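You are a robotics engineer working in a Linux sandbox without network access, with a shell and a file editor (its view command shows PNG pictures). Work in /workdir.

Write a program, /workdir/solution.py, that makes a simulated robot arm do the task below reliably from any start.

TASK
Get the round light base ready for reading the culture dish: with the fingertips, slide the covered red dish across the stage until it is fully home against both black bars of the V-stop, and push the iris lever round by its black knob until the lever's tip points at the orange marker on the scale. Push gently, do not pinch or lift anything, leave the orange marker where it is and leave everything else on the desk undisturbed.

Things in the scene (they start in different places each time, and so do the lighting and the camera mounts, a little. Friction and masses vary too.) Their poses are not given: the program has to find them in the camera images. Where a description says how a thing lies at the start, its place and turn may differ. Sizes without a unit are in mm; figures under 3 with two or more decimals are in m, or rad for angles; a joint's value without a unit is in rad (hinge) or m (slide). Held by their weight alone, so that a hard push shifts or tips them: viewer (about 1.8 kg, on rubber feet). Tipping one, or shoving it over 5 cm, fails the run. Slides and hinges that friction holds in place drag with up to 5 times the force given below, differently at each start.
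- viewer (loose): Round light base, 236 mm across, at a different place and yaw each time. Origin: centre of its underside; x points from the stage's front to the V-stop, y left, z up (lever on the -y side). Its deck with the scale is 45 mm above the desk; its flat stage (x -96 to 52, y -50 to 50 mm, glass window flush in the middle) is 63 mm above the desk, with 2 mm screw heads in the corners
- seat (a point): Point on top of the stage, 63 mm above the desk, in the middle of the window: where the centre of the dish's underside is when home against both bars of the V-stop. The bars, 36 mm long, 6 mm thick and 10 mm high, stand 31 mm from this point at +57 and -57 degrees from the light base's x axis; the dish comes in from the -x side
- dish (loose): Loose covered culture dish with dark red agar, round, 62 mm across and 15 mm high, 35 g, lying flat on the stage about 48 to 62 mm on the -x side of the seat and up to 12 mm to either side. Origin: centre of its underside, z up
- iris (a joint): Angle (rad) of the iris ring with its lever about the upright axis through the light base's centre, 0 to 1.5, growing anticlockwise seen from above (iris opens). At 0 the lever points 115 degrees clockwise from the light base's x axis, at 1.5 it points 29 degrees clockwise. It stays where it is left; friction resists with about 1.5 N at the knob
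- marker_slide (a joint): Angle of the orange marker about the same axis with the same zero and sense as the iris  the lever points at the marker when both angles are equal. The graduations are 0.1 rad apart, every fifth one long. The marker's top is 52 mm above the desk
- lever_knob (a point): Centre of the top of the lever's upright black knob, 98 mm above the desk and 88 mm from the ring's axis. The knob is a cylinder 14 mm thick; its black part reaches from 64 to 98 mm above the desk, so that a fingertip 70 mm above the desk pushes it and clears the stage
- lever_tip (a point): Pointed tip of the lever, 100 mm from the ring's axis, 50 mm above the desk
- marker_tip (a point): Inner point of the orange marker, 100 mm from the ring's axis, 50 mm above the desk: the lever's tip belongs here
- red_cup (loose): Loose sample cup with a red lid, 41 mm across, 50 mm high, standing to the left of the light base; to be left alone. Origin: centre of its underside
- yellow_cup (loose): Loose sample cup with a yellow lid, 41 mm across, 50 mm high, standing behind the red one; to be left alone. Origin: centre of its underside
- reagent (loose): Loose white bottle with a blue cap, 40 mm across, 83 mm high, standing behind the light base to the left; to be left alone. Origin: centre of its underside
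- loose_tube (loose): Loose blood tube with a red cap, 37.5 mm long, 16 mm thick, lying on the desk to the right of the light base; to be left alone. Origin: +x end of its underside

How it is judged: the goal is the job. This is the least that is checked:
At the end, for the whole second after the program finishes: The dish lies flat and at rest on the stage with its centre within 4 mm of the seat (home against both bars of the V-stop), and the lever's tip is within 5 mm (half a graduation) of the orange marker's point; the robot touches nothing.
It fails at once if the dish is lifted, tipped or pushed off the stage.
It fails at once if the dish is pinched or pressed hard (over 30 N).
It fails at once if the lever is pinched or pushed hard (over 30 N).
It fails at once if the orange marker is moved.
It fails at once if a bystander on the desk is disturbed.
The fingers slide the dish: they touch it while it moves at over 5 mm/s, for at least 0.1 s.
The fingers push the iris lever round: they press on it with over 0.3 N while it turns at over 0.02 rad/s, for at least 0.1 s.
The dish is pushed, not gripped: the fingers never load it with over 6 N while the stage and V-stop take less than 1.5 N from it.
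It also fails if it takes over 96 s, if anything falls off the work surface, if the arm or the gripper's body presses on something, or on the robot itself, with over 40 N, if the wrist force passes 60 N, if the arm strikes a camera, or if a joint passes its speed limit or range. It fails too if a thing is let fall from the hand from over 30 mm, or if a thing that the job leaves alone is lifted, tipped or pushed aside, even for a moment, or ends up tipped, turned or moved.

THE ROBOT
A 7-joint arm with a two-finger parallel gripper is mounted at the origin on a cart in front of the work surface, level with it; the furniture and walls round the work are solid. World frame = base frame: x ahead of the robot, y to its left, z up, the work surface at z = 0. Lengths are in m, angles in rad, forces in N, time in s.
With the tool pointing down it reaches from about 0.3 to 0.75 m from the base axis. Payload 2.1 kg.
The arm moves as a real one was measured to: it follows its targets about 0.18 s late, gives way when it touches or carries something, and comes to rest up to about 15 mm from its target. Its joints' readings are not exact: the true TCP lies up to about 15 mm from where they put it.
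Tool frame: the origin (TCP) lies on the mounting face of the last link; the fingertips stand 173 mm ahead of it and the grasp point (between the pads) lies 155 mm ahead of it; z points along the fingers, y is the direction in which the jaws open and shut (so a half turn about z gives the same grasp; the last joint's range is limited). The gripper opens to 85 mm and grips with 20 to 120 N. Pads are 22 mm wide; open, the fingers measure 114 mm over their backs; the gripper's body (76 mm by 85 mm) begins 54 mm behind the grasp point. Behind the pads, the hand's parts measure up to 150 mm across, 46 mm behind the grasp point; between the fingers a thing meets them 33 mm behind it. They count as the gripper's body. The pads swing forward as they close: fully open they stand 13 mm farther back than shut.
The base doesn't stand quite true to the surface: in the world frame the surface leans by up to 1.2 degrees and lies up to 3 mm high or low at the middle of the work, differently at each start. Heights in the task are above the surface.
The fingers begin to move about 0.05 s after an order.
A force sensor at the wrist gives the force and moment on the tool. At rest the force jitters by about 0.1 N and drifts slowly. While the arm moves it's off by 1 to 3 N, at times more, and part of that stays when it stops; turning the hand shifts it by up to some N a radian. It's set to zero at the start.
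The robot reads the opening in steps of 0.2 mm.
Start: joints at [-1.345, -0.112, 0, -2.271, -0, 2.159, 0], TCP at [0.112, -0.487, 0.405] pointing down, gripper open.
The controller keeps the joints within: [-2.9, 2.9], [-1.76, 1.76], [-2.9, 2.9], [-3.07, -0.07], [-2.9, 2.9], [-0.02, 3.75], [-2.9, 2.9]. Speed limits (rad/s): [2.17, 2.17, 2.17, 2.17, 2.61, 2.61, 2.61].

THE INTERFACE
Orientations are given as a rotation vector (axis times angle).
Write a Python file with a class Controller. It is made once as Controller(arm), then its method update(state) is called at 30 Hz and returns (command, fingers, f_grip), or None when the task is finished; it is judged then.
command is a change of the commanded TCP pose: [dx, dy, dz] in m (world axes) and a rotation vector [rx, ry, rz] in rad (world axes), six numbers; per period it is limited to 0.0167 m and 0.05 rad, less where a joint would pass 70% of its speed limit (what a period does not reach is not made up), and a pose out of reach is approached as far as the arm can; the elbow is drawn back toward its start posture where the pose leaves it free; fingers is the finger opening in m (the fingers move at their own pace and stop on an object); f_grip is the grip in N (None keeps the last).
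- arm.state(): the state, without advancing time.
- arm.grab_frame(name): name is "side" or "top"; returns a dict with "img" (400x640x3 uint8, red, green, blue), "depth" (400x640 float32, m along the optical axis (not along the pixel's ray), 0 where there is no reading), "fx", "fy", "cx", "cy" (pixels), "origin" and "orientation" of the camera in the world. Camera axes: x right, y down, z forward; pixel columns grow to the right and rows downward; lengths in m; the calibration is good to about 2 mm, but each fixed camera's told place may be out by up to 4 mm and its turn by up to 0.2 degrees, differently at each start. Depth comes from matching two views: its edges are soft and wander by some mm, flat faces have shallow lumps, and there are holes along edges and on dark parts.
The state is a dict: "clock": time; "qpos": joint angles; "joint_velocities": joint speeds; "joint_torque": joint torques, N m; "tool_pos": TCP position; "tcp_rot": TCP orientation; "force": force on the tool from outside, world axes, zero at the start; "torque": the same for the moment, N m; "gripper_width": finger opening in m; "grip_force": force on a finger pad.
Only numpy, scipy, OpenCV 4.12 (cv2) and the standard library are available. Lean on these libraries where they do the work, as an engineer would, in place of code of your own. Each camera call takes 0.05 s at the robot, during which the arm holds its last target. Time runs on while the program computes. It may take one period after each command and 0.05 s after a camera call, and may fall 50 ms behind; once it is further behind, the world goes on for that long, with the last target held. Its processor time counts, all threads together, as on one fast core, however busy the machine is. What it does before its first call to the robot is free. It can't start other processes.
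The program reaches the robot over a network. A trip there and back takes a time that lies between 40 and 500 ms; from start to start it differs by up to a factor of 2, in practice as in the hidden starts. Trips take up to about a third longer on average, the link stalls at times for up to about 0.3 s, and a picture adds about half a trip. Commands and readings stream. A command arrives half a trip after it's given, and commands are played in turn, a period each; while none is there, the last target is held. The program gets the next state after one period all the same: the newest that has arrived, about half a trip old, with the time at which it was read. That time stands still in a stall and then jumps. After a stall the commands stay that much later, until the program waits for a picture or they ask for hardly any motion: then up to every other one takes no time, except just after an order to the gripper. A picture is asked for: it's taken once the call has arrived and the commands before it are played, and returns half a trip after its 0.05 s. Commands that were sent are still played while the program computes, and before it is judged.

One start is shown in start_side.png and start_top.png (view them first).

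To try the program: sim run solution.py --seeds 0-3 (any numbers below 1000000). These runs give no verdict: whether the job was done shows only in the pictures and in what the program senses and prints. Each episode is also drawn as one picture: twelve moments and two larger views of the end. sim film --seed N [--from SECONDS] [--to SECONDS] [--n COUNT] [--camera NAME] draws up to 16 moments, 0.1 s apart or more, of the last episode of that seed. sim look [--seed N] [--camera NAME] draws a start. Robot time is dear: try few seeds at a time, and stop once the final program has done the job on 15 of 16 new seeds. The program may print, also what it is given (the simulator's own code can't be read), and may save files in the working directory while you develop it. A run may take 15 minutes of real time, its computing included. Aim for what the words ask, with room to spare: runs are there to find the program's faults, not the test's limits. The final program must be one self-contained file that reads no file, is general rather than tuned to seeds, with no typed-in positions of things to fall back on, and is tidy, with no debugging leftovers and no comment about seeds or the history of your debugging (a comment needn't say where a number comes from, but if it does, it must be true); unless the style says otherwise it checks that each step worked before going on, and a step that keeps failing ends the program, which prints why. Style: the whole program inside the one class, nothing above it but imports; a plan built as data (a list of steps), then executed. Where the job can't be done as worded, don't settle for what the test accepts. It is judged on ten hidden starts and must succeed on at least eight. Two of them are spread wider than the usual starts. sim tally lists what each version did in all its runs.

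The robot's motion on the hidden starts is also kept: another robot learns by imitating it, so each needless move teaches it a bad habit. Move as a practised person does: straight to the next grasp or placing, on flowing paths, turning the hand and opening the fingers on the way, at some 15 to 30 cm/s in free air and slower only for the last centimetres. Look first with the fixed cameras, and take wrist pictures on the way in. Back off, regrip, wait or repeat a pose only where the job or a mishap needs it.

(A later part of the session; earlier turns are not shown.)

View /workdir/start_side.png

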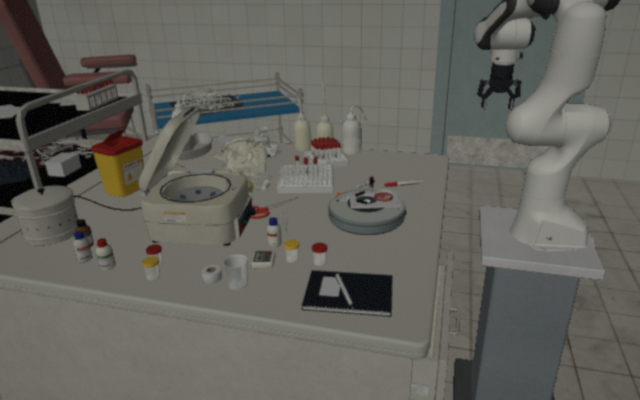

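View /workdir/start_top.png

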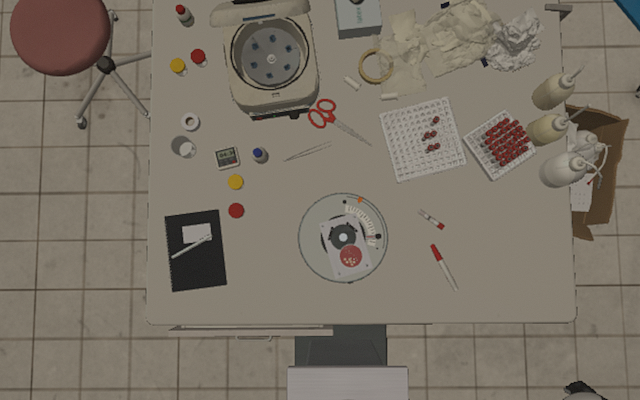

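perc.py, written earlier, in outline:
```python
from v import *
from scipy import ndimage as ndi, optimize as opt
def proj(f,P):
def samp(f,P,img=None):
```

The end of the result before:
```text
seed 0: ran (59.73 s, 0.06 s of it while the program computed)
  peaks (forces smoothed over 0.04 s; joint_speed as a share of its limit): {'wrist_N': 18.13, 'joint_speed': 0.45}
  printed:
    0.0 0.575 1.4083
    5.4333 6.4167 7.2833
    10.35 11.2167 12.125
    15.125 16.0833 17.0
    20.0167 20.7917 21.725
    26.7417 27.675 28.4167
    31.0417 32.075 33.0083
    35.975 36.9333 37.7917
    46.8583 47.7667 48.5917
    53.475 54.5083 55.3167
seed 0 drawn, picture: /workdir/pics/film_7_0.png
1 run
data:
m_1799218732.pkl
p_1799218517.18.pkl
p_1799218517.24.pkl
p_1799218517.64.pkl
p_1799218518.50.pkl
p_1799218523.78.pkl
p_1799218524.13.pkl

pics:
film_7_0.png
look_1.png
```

```bash
cd /workdir; cat > v2.py <<'E'
from perc import *
log,pics=pickle.load(open(sorted(glob.glob('data/m_*'))[0],'rb'))
if __name__=='__main__':
  T=[];S=[]
  for st,t,s in pics[1:]:
    r=R.from_rotvec(st['tcp_rot']);tip=st['tool_pos']+r.apply([0,0,.173]);print(tip.round(4),st['qpos'].round(2),st['force'].round(1))
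    for f,L in((t,T),(s,S)):
        u,v=proj(f,tip);u0,v0=int(u)-50,int(v)-55
        a=cv2.resize(np.clip(f['img'][v0:v0+100,u0:u0+100,::-1]*1.4,0,255).astype('u1'),None,fx=6,fy=6,interpolation=cv2.INTER_CUBIC)
        cv2.drawMarker(a,(int((u-u0+.5)*6),int((v-v0+.5)*6)),(0,255,0),0,10);L.append(a)
  for n,L in(('a',T),('b',S)): cv2.imwrite(n+'.png',np.vstack([np.hstack(L[i:i+3]) for i in(0,3,6)]))
  for st,p,rv in log[::6]:
    r=R.from_rotvec(st['tcp_rot']);rc=R.from_rotvec(rv);tip=st['tool_pos']+r.apply([0,0,.173]);tc=p+rc.apply([0,0,.173])
    print('%.2f'%st['clock'],(tc*1e3).round(1),((tip-tc)*1e3).round(1),np.degrees((r*rc.inv()).as_rotvec()).round(1),st['force'].round(1))
E
python3 v2.py
```

View /workdir/a.png

View /workdir/b.png

View /workdir/pics/film_7_0.png

```text
[ 0.3919 -0.0344  0.1203] [-0.36 -0.23  0.28 -2.72  0.12  2.49  0.12] [-0.9  0.  -0.1]
[ 0.3957 -0.0377  0.1091] [-0.19 -0.16 -0.09 -2.72  0.68  2.47 -0.5 ] [-0.8 -0.   0.2]
[ 0.395  -0.0374  0.1081] [-0.23 -0.16 -0.04 -2.72  0.69  2.46  1.02] [ 0.3 -0.3  0.5]
[ 0.4017 -0.0349  0.1041] [-0.05 -0.25 -0.   -2.98  0.21  3.05  0.08] [-0.7  0.1 -0.1]
[ 0.4947 -0.0669  0.1097] [-0.02 -0.02 -0.09 -2.7   0.26  3.03 -0.03] [-1.   0.2 -0.2]
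[ 0.446  -0.1416  0.1214] [-0.17 -0.1  -0.2  -2.67  0.79  2.72 -0.54] [-0.8 -0.   0. ]
[ 0.5451 -0.1368  0.1286] [-0.27  0.11 -0.03 -2.39  0.79  2.69 -1.49] [-1.2 -0.9  0. ]
[ 0.3757 -0.2131  0.0267] [-0.59  0.15 -0.01 -2.63  1.17  2.7  -1.69] [-1.  -0.2  0. ]
[ 0.3752 -0.2133  0.0063] [-0.7   0.22  0.1  -2.61  1.29  2.73 -1.82] [-9.9  3.3 15.2]
0.00 [ 111.8 -486.2  230.9] [-0.1 -0.2  0. ] [ 0.  0. -0.] [0. 0. 0.]
1.65 [ 116.7 -478.6  229.1] [-5.  -7.8  1.9] [-0. -0. -1.] [0.1 0.1 0. ]
1.81 [ 128.  -460.9  224.7] [-16.3 -25.5   6.3] [ 0.   0.  -3.3] [ 0.1  0.1 -0. ]
1.98 [ 144.9 -434.5  218.2] [-33.1 -51.9  12.7] [ 0.   0.  -6.8] [ 0.1 -0.1 -0.1]
2.27 [ 166.1 -401.3  210. ] [-54.4 -84.5  20.2] [  0.1   0.  -11.1] [-0.6 -0.1  0.3]
2.44 [ 190.8 -362.6  200.5] [ -75.2 -117.8   25.4] [  0.6   0.3 -15.6] [-0.5  0.2 -0.6]
2.63 [ 217.8 -320.3  190.1] [ -89.6 -144.7   28.9] [  1.2   0.7 -19.2] [-0.2 -0.6 -0.3]
2.80 [ 246.3 -275.7  179.2] [-102.9 -168.4   34.6] [  1.2   1.1 -22.2] [ 0.5 -0.4 -1.1]
3.03 [ 275.  -230.7  168.1] [-105.9 -174.6   37.3] [  1.1   1.3 -23. ] [ 0.3 -0.7  1.4]
3.18 [ 303.1 -186.7  157.3] [-114.5 -189.    41.4] [  1.1   1.4 -25. ] [-0.6 -0.7 -0.6]
3.46 [ 329.5 -145.4  147.1] [-102.4 -170.    37.6] [  1.1   1.4 -22.8] [-0.4  0.4  0.2]
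3.58 [ 353.1 -108.4  138. ] [-108.2 -178.1   40. ] [  1.    1.4 -23.8] [-0.4 -0.1 -0.2]
3.78 [373.  -77.2 130.4] [-100.  -162.9   37.1] [  0.9   1.3 -21.4] [-0.4 -0.2  0.8]
4.06 [388.1 -53.6 124.6] [ -79.7 -126.4   29.9] [  0.6   1.  -15.7] [0.4 1.1 0.8]
4.27 [397.4 -39.  121. ] [ -72.7 -111.2   29.3] [  0.1   0.7 -13.3] [-1.1 -1.3  0.3]
4.38 [400. -35. 120.] [-63.8 -95.7  26.8] [ -0.3   0.4 -11.1] [-2.3  0.5 -0.1]
4.65 [400. -35. 120.] [-40.6 -49.7  13.5] [-0.6  0.2 -5.4] [-0.3  0.2 -0.8]
4.83 [400. -35. 120.] [-26.5 -26.2   7.9] [-0.1  0.  -2.7] [-0.6  0.2 -0.9]
5.06 [400. -35. 120.] [-13.2  -6.2   2.6] [ 0.3  0.1 -0.3] [-0.7 -0.5 -0.6]
5.18 [400. -35. 120.] [-9.5 -0.5  0.7] [0.3 0.2 0.4] [-1.1 -0.6 -0.4]
5.43 [400. -35. 120.] [-8.2  0.8 -0.1] [0.4 0.3 0.7] [-1.  -0.3 -0.3]
7.57 [400.  -35.  119.6] [-8.1  0.6  0.7] [-0.4  0.6  0.7] [-0.9 -0.1 -0.1]
7.74 [400.  -35.  118.8] [-8.1  0.6  1.5] [-2.3  1.2  0.7] [-0.9 -0.1 -0.2]
7.93 [400.  -35.  117.6] [-8.1  0.6  2.7] [-5.1  2.1  0.7] [-0.8 -0.  -0.3]
8.15 [400.  -35.  116.2] [-8.1  0.6  4.1] [-8.4  3.2  0.7] [-1.   0.  -0.1]
8.38 [400.  -35.  114.8] [-7.4  0.1  5.8] [-11.6   4.1   0.5] [-1.2 -0.5 -0.2]
8.53 [400.  -35.  113.3] [-6.6 -1.3  7.1] [-14.6   5.1  -0.1] [-1.2  0.2 -0.3]
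8.73 [400. -35. 112.] [-4.8 -0.5  8. ] [-15.2   5.5  -0.5] [-0.4  0.1  0.2]
8.95 [400.  -35.  110.9] [-3.2 -0.3  8.3] [-14.    5.3  -0.5] [-2.1 -0.7 -0.1]
9.08 [400.  -35.  110.2] [-2.4 -0.3  8.2] [-13.2   5.1  -0.4] [-1.7 -0.6  0.4]
9.37 [400. -35. 110.] [-0.9 -1.2  5.7] [-8.9  3.2 -0.5] [-0.8 -0.  -0.2]
9.55 [400. -35. 110.] [-0.1 -2.8  3.4] [-6.3  2.  -0.7] [-0.9 -0.3 -0.1]
9.78 [400. -35. 110.] [-2.  -3.2  0.8] [-3.5  1.1 -0.7] [-1.1 -0.4  0.1]
9.97 [400. -35. 110.] [-3.6 -3.3 -0.4] [-1.8  0.6 -0.7] [-1.7 -0.5 -0.2]
10.15 [400. -35. 110.] [-4.3 -3.4 -0.9] [-1.2  0.4 -0.7] [-0.8  0.2  0.1]
10.35 [400. -35. 110.] [-4.3 -2.9 -0.9] [-1.1  0.3 -0.6] [-0.9 -0.3  0.1]
12.32 [400. -35. 110.] [-4.3 -2.7 -0.9] [-1.5 -1.   2.5] [-0.9  0.1  0.1]
12.51 [400. -35. 110.] [-4.3 -2.7 -0.9] [-2.5 -3.9  9.3] [-0.8  0.2  0.1]
12.68 [400. -35. 110.] [-4.3 -2.7 -0.9] [-3.9 -8.  18.8] [-0.9  0.1  0.2]
12.84 [400. -35. 110.] [-4.3 -2.7 -0.9] [ -5.5 -12.9  30.2] [-0.9  0.   0.3]
13.10 [400. -35. 110.] [-3.8 -2.5 -1. ] [ -6.8 -17.9  40.9] [-0.8  0.3 -0.2]
13.33 [400. -35. 110.] [-4.  -2.4 -1.3] [ -7.5 -19.9  45.7] [-1.1  0.   0.2]
13.53 [400. -35. 110.] [-4.  -2.4 -1.3] [ -7.8 -20.8  47.7] [-1.1  0.7  0.1]
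13.72 [400. -35. 110.] [-4.  -2.4 -1.3] [ -7.5 -20.1  46. ] [-0.8  0.7 -0.1]
13.91 [400. -35. 110.] [-4.2 -2.4 -1.4] [ -6.7 -17.5  40.2] [-0.7 -0.6  0.5]
14.12 [400. -35. 110.] [-4.4 -2.4 -1.5] [ -5.2 -12.7  29.4] [0.1 0.  0.7]
14.32 [400. -35. 110.] [-4.6 -2.4 -1.6] [-3.6 -7.8 18.1] [0.1 0.2 0.1]
14.50 [400. -35. 110.] [-4.7 -2.5 -1.6] [-2.5 -4.4 10.3] [0.3 0.6 0.9]
14.69 [400. -35. 110.] [-4.8 -2.5 -1.6] [-1.6 -1.8  4.3] [ 0.3 -0.   0.1]
14.92 [400. -35. 110.] [-4.9 -2.4 -1.7] [-1.2 -0.6  1.6] [ 0.5 -0.5  0.1]
15.12 [400. -35. 110.] [-4.9 -2.4 -1.9] [-1.1 -0.5  1.2] [ 0.1 -0.1  0.5]
17.22 [400. -35. 110.] [-4.9 -2.4 -1.9] [ 0.4  0.6 -2. ] [ 0.3 -0.2  0.4]
17.41 [400. -35. 110.] [-4.9 -2.4 -1.9] [ 3.7  2.9 -8.9] [ 0.4 -0.2  0.3]
17.62 [400. -35. 110.] [-4.9 -2.4 -1.9] [  8.4   6.1 -18.7] [ 0.3 -0.3  0.2]
17.79 [400. -35. 110.] [-5.  -2.4 -1.9] [ 14.   10.  -30.3] [ 0.2 -0.2  0.2]
18.02 [400. -35. 110.] [-5.5 -0.1 -2.3] [ 19.4  13.9 -40.8] [-0.2  0.1 -0. ]
18.21 [400. -35. 110.] [-4.9  0.4 -3.2] [ 23.   16.8 -48.1] [-0.8 -0.5 -0.3]
18.38 [400. -35. 110.] [-1.1 -1.1 -3.6] [ 24.8  18.2 -52.1] [0.7 0.5 1.4]
18.49 [400. -35. 110.] [ 2.2 -1.6 -4.3] [ 26.1  19.2 -54.9] [0.2 0.1 0.4]
18.72 [400. -35. 110.] [ 4.6 -1.7 -6.3] [ 22.4  16.7 -47.4] [-0.1  0.3  0.3]
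18.98 [400. -35. 110.] [ 4.9 -1.5 -6.2] [ 15.7  11.8 -33.1] [-1.1  0.2 -0.4]
19.19 [400. -35. 110.] [ 4.4 -1.7 -6. ] [  9.8   7.5 -20.7] [-1.6  0.4  0.4]
19.39 [400. -35. 110.] [ 3.6 -1.2 -6.1] [  5.3   4.3 -11.2] [-0.9  0.  -0.5]
19.58 [400. -35. 110.] [ 2.6 -0.1 -6.3] [ 2.2  2.2 -4.8] [-0.5  0.3 -0.4]
19.82 [400. -35. 110.] [ 1.5  0.1 -6.5] [ 0.7  1.3 -1.7] [-1.2 -0.4 -0.2]
20.02 [400.8 -35.3 110. ] [ 0.8  0.3 -6. ] [ 0.6  1.2 -1.3] [-0.9  0.  -0.2]
21.87 [405.8 -36.9 110. ] [-4.1  2.  -5.9] [ 0.6  1.2 -1.2] [-0.7  0.1 -0.1]
22.12 [410.8 -38.6 110. ] [-9.1  3.6 -5.9] [ 0.6  1.2 -1.2] [-0.7  0.  -0.2]
22.15 [415.8 -40.2 110. ] [-14.1   5.3  -5.9] [ 0.6  1.2 -1.2] [-1.   0.2 -0.2]
22.53 [420.8 -41.9 110. ] [-19.    6.8  -5.8] [ 0.6  1.2 -1.2] [-0.8  0.2 -0.2]
22.68 [425.8 -43.5 110. ] [-23.7   7.8  -5.6] [ 0.5  1.1 -1.2] [-0.9 -0.5 -0.5]
22.94 [430.8 -45.2 110. ] [-28.    8.3  -5. ] [ 0.5  0.9 -1.2] [-1.1  0.3 -0.2]
23.14 [435.8 -46.8 110. ] [-29.7   8.6  -2.6] [ 0.5  0.6 -1.2] [-1.   0.2 -0.4]
23.27 [440.8 -48.5 110. ] [-31.7   9.3  -0.4] [ 0.5  0.3 -1.1] [-1.2  0.  -0.5]
23.53 [445.8 -50.1 110. ] [-30.8   9.    1.3] [ 0.5  0.  -1.1] [-0.9  0.4 -0.5]
23.73 [450.8 -51.8 110. ] [-30.8   9.    1.1] [ 0.4  0.  -1.1] [-1.1 -0.3 -0.2]
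23.90 [455.8 -53.4 110. ] [-31.5   9.2   0.9] [ 0.4  0.  -1. ] [-0.8  0.2 -0.5]
24.06 [460.8 -55.1 110. ] [-32.5   9.5   0.9] [ 0.4  0.  -1. ] [-1.1 -0.1 -1. ]
24.32 [465.8 -56.7 110. ] [-30.8   8.9   0.9] [ 0.3 -0.1 -0.9] [-1.2 -0.3  0.1]
24.50 [470.8 -58.4 110. ] [-31.1   9.    0.9] [ 0.2 -0.1 -0.9] [-1.4 -0.2 -0.5]
24.71 [475.8 -60.  110. ] [-30.8   8.8   0.9] [ 0.2 -0.2 -0.8] [-1.5 -0.2 -0.4]
24.87 [480.8 -61.7 110. ] [-31.9   9.1   0.8] [ 0.1 -0.2 -0.8] [-1.2 -0.  -0.5]
25.12 [485.8 -63.3 110. ] [-30.2   8.3   0.9] [-0.1 -0.3 -0.7] [-1.1 -0.3 -0.5]
25.34 [490.8 -65.  110. ] [-29.6   7.9   0.9] [-0.2 -0.4 -0.7] [-1.5 -0.  -0.4]
25.50 [495.8 -66.6 110. ] [-30.4   8.1   0.9] [-0.2 -0.5 -0.7] [-0.9 -0.  -0.1]
25.74 [500. -68. 110.] [-28.5   7.5   0.8] [-0.2 -0.5 -0.7] [-1.1  0.2  0.2]
25.78 [500. -68. 110.] [-27.5   7.2   0.8] [-0.2 -0.5 -0.7] [-1.   0.2  0. ]
26.14 [500. -68. 110.] [-18.4   5.3   0.7] [-0.2 -0.5 -0.6] [-0.6 -0.5 -0.9]
26.31 [500. -68. 110.] [-14.1   4.5   0.7] [-0.2 -0.5 -0.6] [-0.9 -0.3 -0.7]
26.54 [500. -68. 110.] [-8.2  3.5  0.6] [-0.2 -0.5 -0.6] [-0.8  0.1 -0.5]
26.74 [499.9 -68.1 110. ] [-5.1  3.1  0.1] [-0.2 -0.5 -0.5] [-1.  -0.3 -0.5]
28.74 [496.7 -72.7 111.3] [-2.   5.8 -1.6] [-1.3 -0.4 -0. ] [-0.9 -0.  -0.4]
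28.96 [489.9 -82.6 114. ] [ 4.8 15.6 -4.3] [-3.6 -0.3  1.2] [-0.8  0.1 -0.5]
29.10 [480.8 -95.7 117.7] [13.9 28.7 -8. ] [-6.6 -0.2  2.8] [-1.   0.1 -0.3]
29.35 [ 470.9 -110.   121.7] [ 23.1  41.9 -12.4] [-9.5 -0.   4.3] [-0.9  0.3  0.4]
29.56 [ 461.5 -123.4  125.4] [ 30.8  51.6 -16.7] [-12.    0.2   5.6] [-1.   0.7 -0.5]
29.71 [ 454.2 -134.   128.3] [ 35.2  57.4 -21. ] [-13.2   0.5   6.3] [-0.6  0.4 -0.9]
29.97 [ 450.3 -139.6  129.9] [ 29.9  46.7 -23.3] [-11.4   1.    5.1] [-0.2  0.8 -0.7]
30.12 [ 450. -140.  130.] [ 22.5  34.7 -20.5] [-9.   1.2  3.8] [-1.2  0.1  0.7]
30.36 [ 450. -140.  130.] [ 10.6  17.8 -15.1] [-5.4  1.2  1.9] [-0.8 -0.3 -0.9]
30.54 [ 450. -140.  130.] [  2.8   7.3 -11.7] [-3.   1.2  0.6] [-1.  -0.3  0.4]
30.69 [ 450. -140.  130.] [-1.5  1.3 -9.8] [-1.7  1.2 -0.2] [-1.3 -0.1  0.2]
30.90 [ 450. -140.  130.] [-3.5 -1.2 -8.7] [-1.   1.2 -0.6] [-0.9 -0.2  0.3]
33.11 [ 451.3 -140.   130. ] [-5.3 -1.6 -8.6] [-0.5  1.3 -1.4] [-0.8 -0.   0.2]
33.27 [ 457.4 -140.   130. ] [-11.4  -1.6  -8.6] [ 0.8  2.1 -4.7] [-0.5  0.   0. ]
33.50 [ 467.5 -140.   130. ] [-21.5  -1.6  -8.6] [  2.9   3.3 -10.3] [-0.5  0.   0.3]
33.61 [ 480.5 -140.   130. ] [-34.5  -1.6  -8.6] [  5.7   4.9 -17.4] [-0.6 -0.   0.2]
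33.83 [ 495. -140.  130.] [-48.5  -1.4  -8.2] [  8.7   6.5 -24.8] [-0.3 -0.2  0.5]
34.10 [ 509.9 -140.   130. ] [-57.5   0.1  -3.8] [ 10.5   7.  -28.8] [-0.9 -0.2  0.4]
34.29 [ 524.1 -140.   130. ] [-63.4   1.1   0.5] [ 11.7   7.1 -31.1] [-1.3 -0.1 -0. ]
34.39 [ 536.2 -140.   130. ] [-70.    1.2   1.5] [ 13.1   7.8 -34.4] [-1.9 -0.5 -0.6]
34.70 [ 545.1 -140.   130. ] [-57.5   1.6   0.9] [ 10.2   6.3 -27.5] [-1.3 -0.7 -0.4]
34.90 [ 549.7 -140.   130. ] [-47.8   2.    0.1] [  8.4   5.3 -23. ] [-1.7  0.3 -0.1]
35.08 [ 550. -140.  130.] [-38.9   2.1  -0.5] [  6.4   4.2 -18. ] [-0.6 -1.  -0.7]
35.30 [ 550. -140.  130.] [-24.8   2.4   0.2] [  3.6   2.4 -10.6] [-2.4 -0.8  1.2]
35.48 [ 550. -140.  130.] [-14.7   2.8  -0.2] [ 1.7  1.2 -5.7] [-1.5 -1.4  0.1]
35.64 [ 550. -140.  130.] [-8.7  2.9 -0.8] [ 0.7  0.5 -3. ] [-0.4 -0.6 -0.5]
35.84 [ 550. -140.  130.] [-5.3  2.8 -1.4] [ 0.2  0.1 -1.6] [-1.5 -0.7 -0.3]
37.97 [ 550.8 -140.   130. ] [-5.7  3.2 -1.4] [ 0.3  0.  -1.3] [-1.4 -1.  -0.1]
38.15 [ 552. -140.  130.] [-6.9  3.2 -1.4] [ 0.3  0.  -1.3] [-1.2 -0.9 -0. ]
38.32 [ 552. -140.  130.] [-6.9  3.2 -1.4] [ 0.3  0.  -1.3] [-1.2 -0.8 -0. ]
38.54 [ 552. -140.  130.] [-6.8  3.3 -1.4] [ 0.3  0.  -1.3] [-1.1 -0.9 -0.2]
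38.77 [ 552. -140.  130.] [-5.9  3.3 -0.8] [ 0.2 -0.  -1.1] [-0.9 -0.9 -0.3]
38.95 [ 552.8 -140.   130. ] [-6.2  3.2 -0.8] [ 0.2 -0.1 -1.1] [-0.8 -0.5 -0.4]
39.14 [ 554. -140.  130.] [-7.3  3.2 -1. ] [ 0.2 -0.  -1. ] [-1.1 -0.3 -0.2]
39.36 [ 554. -140.  130.] [-7.3  3.2 -1. ] [ 0.2 -0.1 -1. ] [-1.2 -0.3 -0.3]
39.57 [ 554. -140.  130.] [-7.3  3.2 -1. ] [ 0.2 -0.1 -1. ] [-1.2 -0.3 -0.5]
39.76 [ 554. -140.  130.] [-6.5  3.2 -0.8] [ 0.2 -0.1 -0.9] [-1.3 -0.8 -0. ]
39.91 [ 554.8 -140.   130. ] [-6.5  3.2 -0.9] [ 0.2 -0.1 -0.8] [-1.1 -0.6  0.1]
40.17 [ 556. -140.  130.] [-7.5  3.2 -1.1] [ 0.2 -0.1 -0.8] [-1.  -0.4 -0.4]
40.38 [ 556. -140.  130.] [-7.5  3.1 -1.1] [ 0.2 -0.1 -0.7] [-1.2 -0.6 -0.5]
40.52 [ 556. -140.  130.] [-7.5  3.1 -1.1] [ 0.2 -0.1 -0.7] [-1.1 -0.5 -0.4]
40.67 [ 556. -140.  130.] [-7.4  3.2 -1. ] [ 0.2 -0.1 -0.7] [-1.2 -0.4 -0.3]
40.91 [ 556.8 -140.   130. ] [-6.9  3.1 -0.9] [ 0.1 -0.2 -0.6] [-1.5 -0.6 -0.3]
41.15 [ 558. -140.  130.] [-7.6  3.1 -1.1] [ 0.1 -0.2 -0.5] [-1.5 -0.5 -0.1]
41.33 [ 558. -140.  130.] [-7.7  3.1 -1.1] [ 0.1 -0.2 -0.5] [-1.3 -0.6 -0.3]
41.52 [ 558. -140.  130.] [-7.7  3.1 -1.1] [ 0.1 -0.2 -0.5] [-1.2 -0.5 -0.4]
41.75 [ 558. -140.  130.] [-7.2  3.1 -1. ] [ 0.1 -0.2 -0.4] [-1.3 -0.4 -0.3]
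41.92 [ 554.  -141.8  129.8] [-2.1  4.8 -0.7] [-0.2 -0.4  0.3] [-0.9 -1.  -0.2]
42.17 [ 535.5 -150.1  128.7] [16.7 13.1  0.1] [-1.3 -1.   3.1] [-1.  -0.9 -0.5]
42.32 [ 506.5 -163.1  127.1] [45.7 26.1  1.7] [-3.1 -2.   7.6] [-1.  -1.  -0.7]
42.50 [ 472.  -178.7  125.2] [80.3 41.7  3.6] [-5.2 -3.3 12.8] [-1.1 -1.  -0.7]
42.77 [ 437.  -194.4  123.2] [114.3  54.    5.5] [-7.4 -4.5 17.8] [-0.1 -0.4 -0.4]
42.98 [ 406.7 -208.   121.5] [133.7  55.7   1.4] [-8.6 -4.6 20.5] [-0.5  0.2 -0.4]
43.16 [ 386.1 -217.3  120.3] [130.4  50.3  -4.2] [-8.3 -4.1 19.9] [-0.6  0.5 -1.4]
43.32 [ 380. -220.  120.] [109.5  39.2  -5.4] [-7.1 -3.2 16.9] [-1.2 -1.7  0.4]
43.48 [ 380. -220.  120.] [78.8 25.  -5.7] [-5.4 -2.1 12.5] [-0.8 -0.1  0.1]
43.64 [ 380. -220.  120.] [50.9 13.1 -6.2] [-3.7 -1.2  8.4] [-0.5 -1.2  0. ]
43.88 [ 380. -220.  120.] [19.   0.5 -7.1] [-1.6 -0.4  3.5] [-0.8 -1.5 -0. ]
44.16 [ 380. -220.  120.] [ 3.8 -4.1 -6.8] [-0.6 -0.2  0.9] [-1.5 -0.2 -0.4]
44.35 [ 380.  -220.   119.9] [ 3.4 -3.7 -6.5] [-0.5 -0.1  0.7] [-1.4 -0.3 -0.5]
44.57 [ 380.  -220.   113.8] [ 3.4 -3.7 -0.5] [-0.5 -0.1  0.7] [-1.2 -0.2 -0.4]
44.64 [ 380.  -220.   100.8] [ 3.4 -3.7 12.5] [-0.5 -0.1  0.7] [-1.2 -0.2 -0.4]
44.96 [ 380.  -220.    83.5] [ 3.4 -3.7 29.9] [-0.5 -0.1  0.7] [-1.3 -0.3 -0.3]
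45.13 [ 380.  -220.    64.6] [ 3.3 -3.6 48.6] [-0.5 -0.1  0.7] [-1.2 -0.6 -0.2]
45.32 [ 380.  -220.    46.9] [ 1.5 -2.2 64.8] [-0.3  0.1  0.7] [-0.9  0.2 -0.3]
45.53 [ 380.  -220.    32.9] [-0.7  1.6 72.6] [ 0.7  0.  -0.2] [-1.5 -0.6 -0.1]
45.73 [ 380.  -220.    25.5] [-2.5  3.2 65. ] [ 1.  -0.1 -0.4] [-1.3 -0.3  0.1]
45.94 [ 380. -220.   25.] [-7.4  5.5 43.2] [ 1.1  0.1 -0.4] [-1.2 -0.3 -1.2]
46.17 [ 380. -220.   25.] [-7.9  6.5 25.3] [ 1.1  0.3 -0.3] [-1.2 -0.4 -0.1]
46.36 [ 380. -220.   25.] [-6.5  7.5 12.7] [ 1.   0.3 -0.2] [-1.6 -0.3 -0.8]
46.58 [ 380. -220.   25.] [-5.9  8.   2.9] [ 1.1  0.6 -0.1] [-0.7  0.  -0.3]
46.77 [ 380. -220.   25.] [-5.3  7.3  1.3] [ 1.1  0.6 -0.1] [-1.2 -0.3 -0. ]
48.66 [ 380.  -220.    23.8] [-4.3  6.9  2.9] [ 1.1  0.5 -0.2] [-1.  -0.2 -0. ]
48.86 [ 380. -220.   22.] [-4.3  6.9  4.7] [ 1.1  0.5 -0.2] [-1.  -0.3  0. ]
49.12 [ 380.  -220.    20.2] [-4.3  6.9  6.5] [ 1.1  0.5 -0.2] [-0.9 -0.2  0.1]
49.33 [ 380.  -220.    18.4] [-4.3  6.9  8.3] [ 1.1  0.5 -0.2] [-0.9 -0.1  0.1]
49.50 [ 380.  -220.    16.6] [-4.4  6.8  9.7] [ 1.   0.5 -0.1] [-0.9 -0.5 -0.1]
49.73 [ 380.  -220.    14.8] [-5.1  7.1  9.7] [ 1.   0.5 -0.1] [-1.  -0.2  0.2]
49.90 [ 380. -220.   13.] [-5.1  7.2 10.4] [ 1.   0.5 -0.1] [-1.  -0.6 -0.1]
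50.08 [ 380.  -220.    11.2] [-5.1  7.1 10.8] [ 1.   0.5 -0.1] [-0.6 -0.3 -0.4]
50.26 [ 380.  -220.     9.4] [-5.1  7.1 10.9] [ 1.   0.5 -0.1] [-1.  -0.1 -0.1]
50.52 [ 380.  -220.     7.6] [-5.1  7.1 10.3] [ 1.   0.5 -0.1] [-1.4 -0.2 -0.7]
50.69 [ 380.  -220.     5.8] [-5.   7.1 10.7] [ 1.   0.5 -0.1] [-0.9 -0.1 -0.3]
50.91 [ 380. -220.    4.] [-5.   7.1 10.5] [ 1.   0.5 -0.1] [-1.4 -0.3 -0.1]
51.12 [ 380.  -220.     2.2] [-5.   7.  10.4] [ 1.   0.5 -0.1] [-1.3 -0.6 -0.3]
51.26 [ 380.  -220.     0.4] [-5.   7.  11.1] [ 1.   0.5 -0.1] [-1.1 -0.1 -0. ]
51.52 [ 380.  -220.    -1.4] [-4.9  7.  10.8] [ 1.   0.5 -0.1] [-0.9 -0.   0.1]
51.63 [ 380.  -220.    -3.2] [-4.9  7.  11.6] [ 1.   0.5 -0.1] [-0.9 -0.1 -0. ]
51.90 [ 380. -220.   -5.] [-4.7  6.8 12. ] [ 1.   0.4 -0.1] [-2.8  0.4  2.3]
52.08 [ 380.  -220.    -6.8] [-4.7  6.8 13.6] [ 1.   0.3 -0.1] [-3.7  0.6  3.7]
52.31 [ 380.  -220.    -8.6] [-4.7  6.8 15.3] [ 1.1  0.1 -0.1] [-5.   0.9  5.7]
52.49 [ 380.  -220.   -10.4] [-4.7  6.8 17. ] [ 1.1 -0.  -0.1] [-6.1  1.5  7.8]
52.60 [ 380.  -220.   -10.4] [-4.7  6.7 16.9] [ 1.1 -0.1 -0.2] [-7.   1.9  8.9]
52.91 [ 380.  -220.   -10.4] [-4.7  6.7 16.8] [ 1.1 -0.3 -0.2] [-8.7  2.6 12. ]
53.12 [ 380.  -220.   -10.4] [-4.8  6.7 16.7] [ 1.1 -0.4 -0.2] [-9.5  3.1 14. ]
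53.28 [ 380.  -220.   -10.4] [-4.8  6.7 16.7] [ 1.1 -0.6 -0.2] [-9.7  3.1 15.2]
53.44 [ 380.  -220.   -10.4] [-4.8  6.7 16.7] [ 1.1 -0.6 -0.2] [-9.7  3.4 14.9]
55.48 [ 380. -220.   -5.] [-4.8  6.7 11.3] [ 1.1 -0.7 -0.3] [-9.9  3.2 15.2]
55.64 [ 380. -220.    9.] [-4.8  6.7 -2.7] [ 1.1 -0.7 -0.3] [-9.9  3.3 15.2]
55.89 [ 380.  -220.    28.5] [ -4.8   6.7 -22.2] [ 1.1 -0.7 -0.3] [-10.    3.2  15.3]
56.09 [ 380.  -220.    50.3] [ -4.8   6.7 -44. ] [ 1.1 -0.7 -0.3] [-10.1   3.1  15.1]
56.29 [ 380.  -220.    71.4] [ -4.7   6.6 -65. ] [ 1.1 -0.7 -0.3] [-10.    3.4  13.3]
56.48 [ 380.  -220.    88.5] [ -4.9   6.5 -81.4] [ 0.9 -0.4  0.5] [-2.   1.2  1.7]
56.68 [ 380.  -220.    98.6] [ -1.3   2.3 -82.5] [0.4 0.2 0.8] [-0.8  0.  -1. ]
56.89 [ 380. -220.  100.] [  6.3  -4.1 -61.5] [-0.3  0.   0.6] [-1.2 -0.4 -0.2]
57.10 [ 380. -220.  100.] [  7.5  -5.1 -37.5] [-0.3 -0.2  0.6] [-1.3 -0.3 -0.5]
57.29 [ 380. -220.  100.] [  6.8  -4.5 -19.4] [-0.3 -0.4  0.5] [-0.5 -1.   0.9]
57.41 [ 380. -220.  100.] [  6.3  -4.2 -11.5] [-0.3 -0.4  0.5] [-1.2 -0.1  0.3]
57.67 [ 380. -220.  100.] [ 4.3 -4.3 -5.1] [-0.3 -0.6  0.4] [-1.8 -0.5 -0.1]
```

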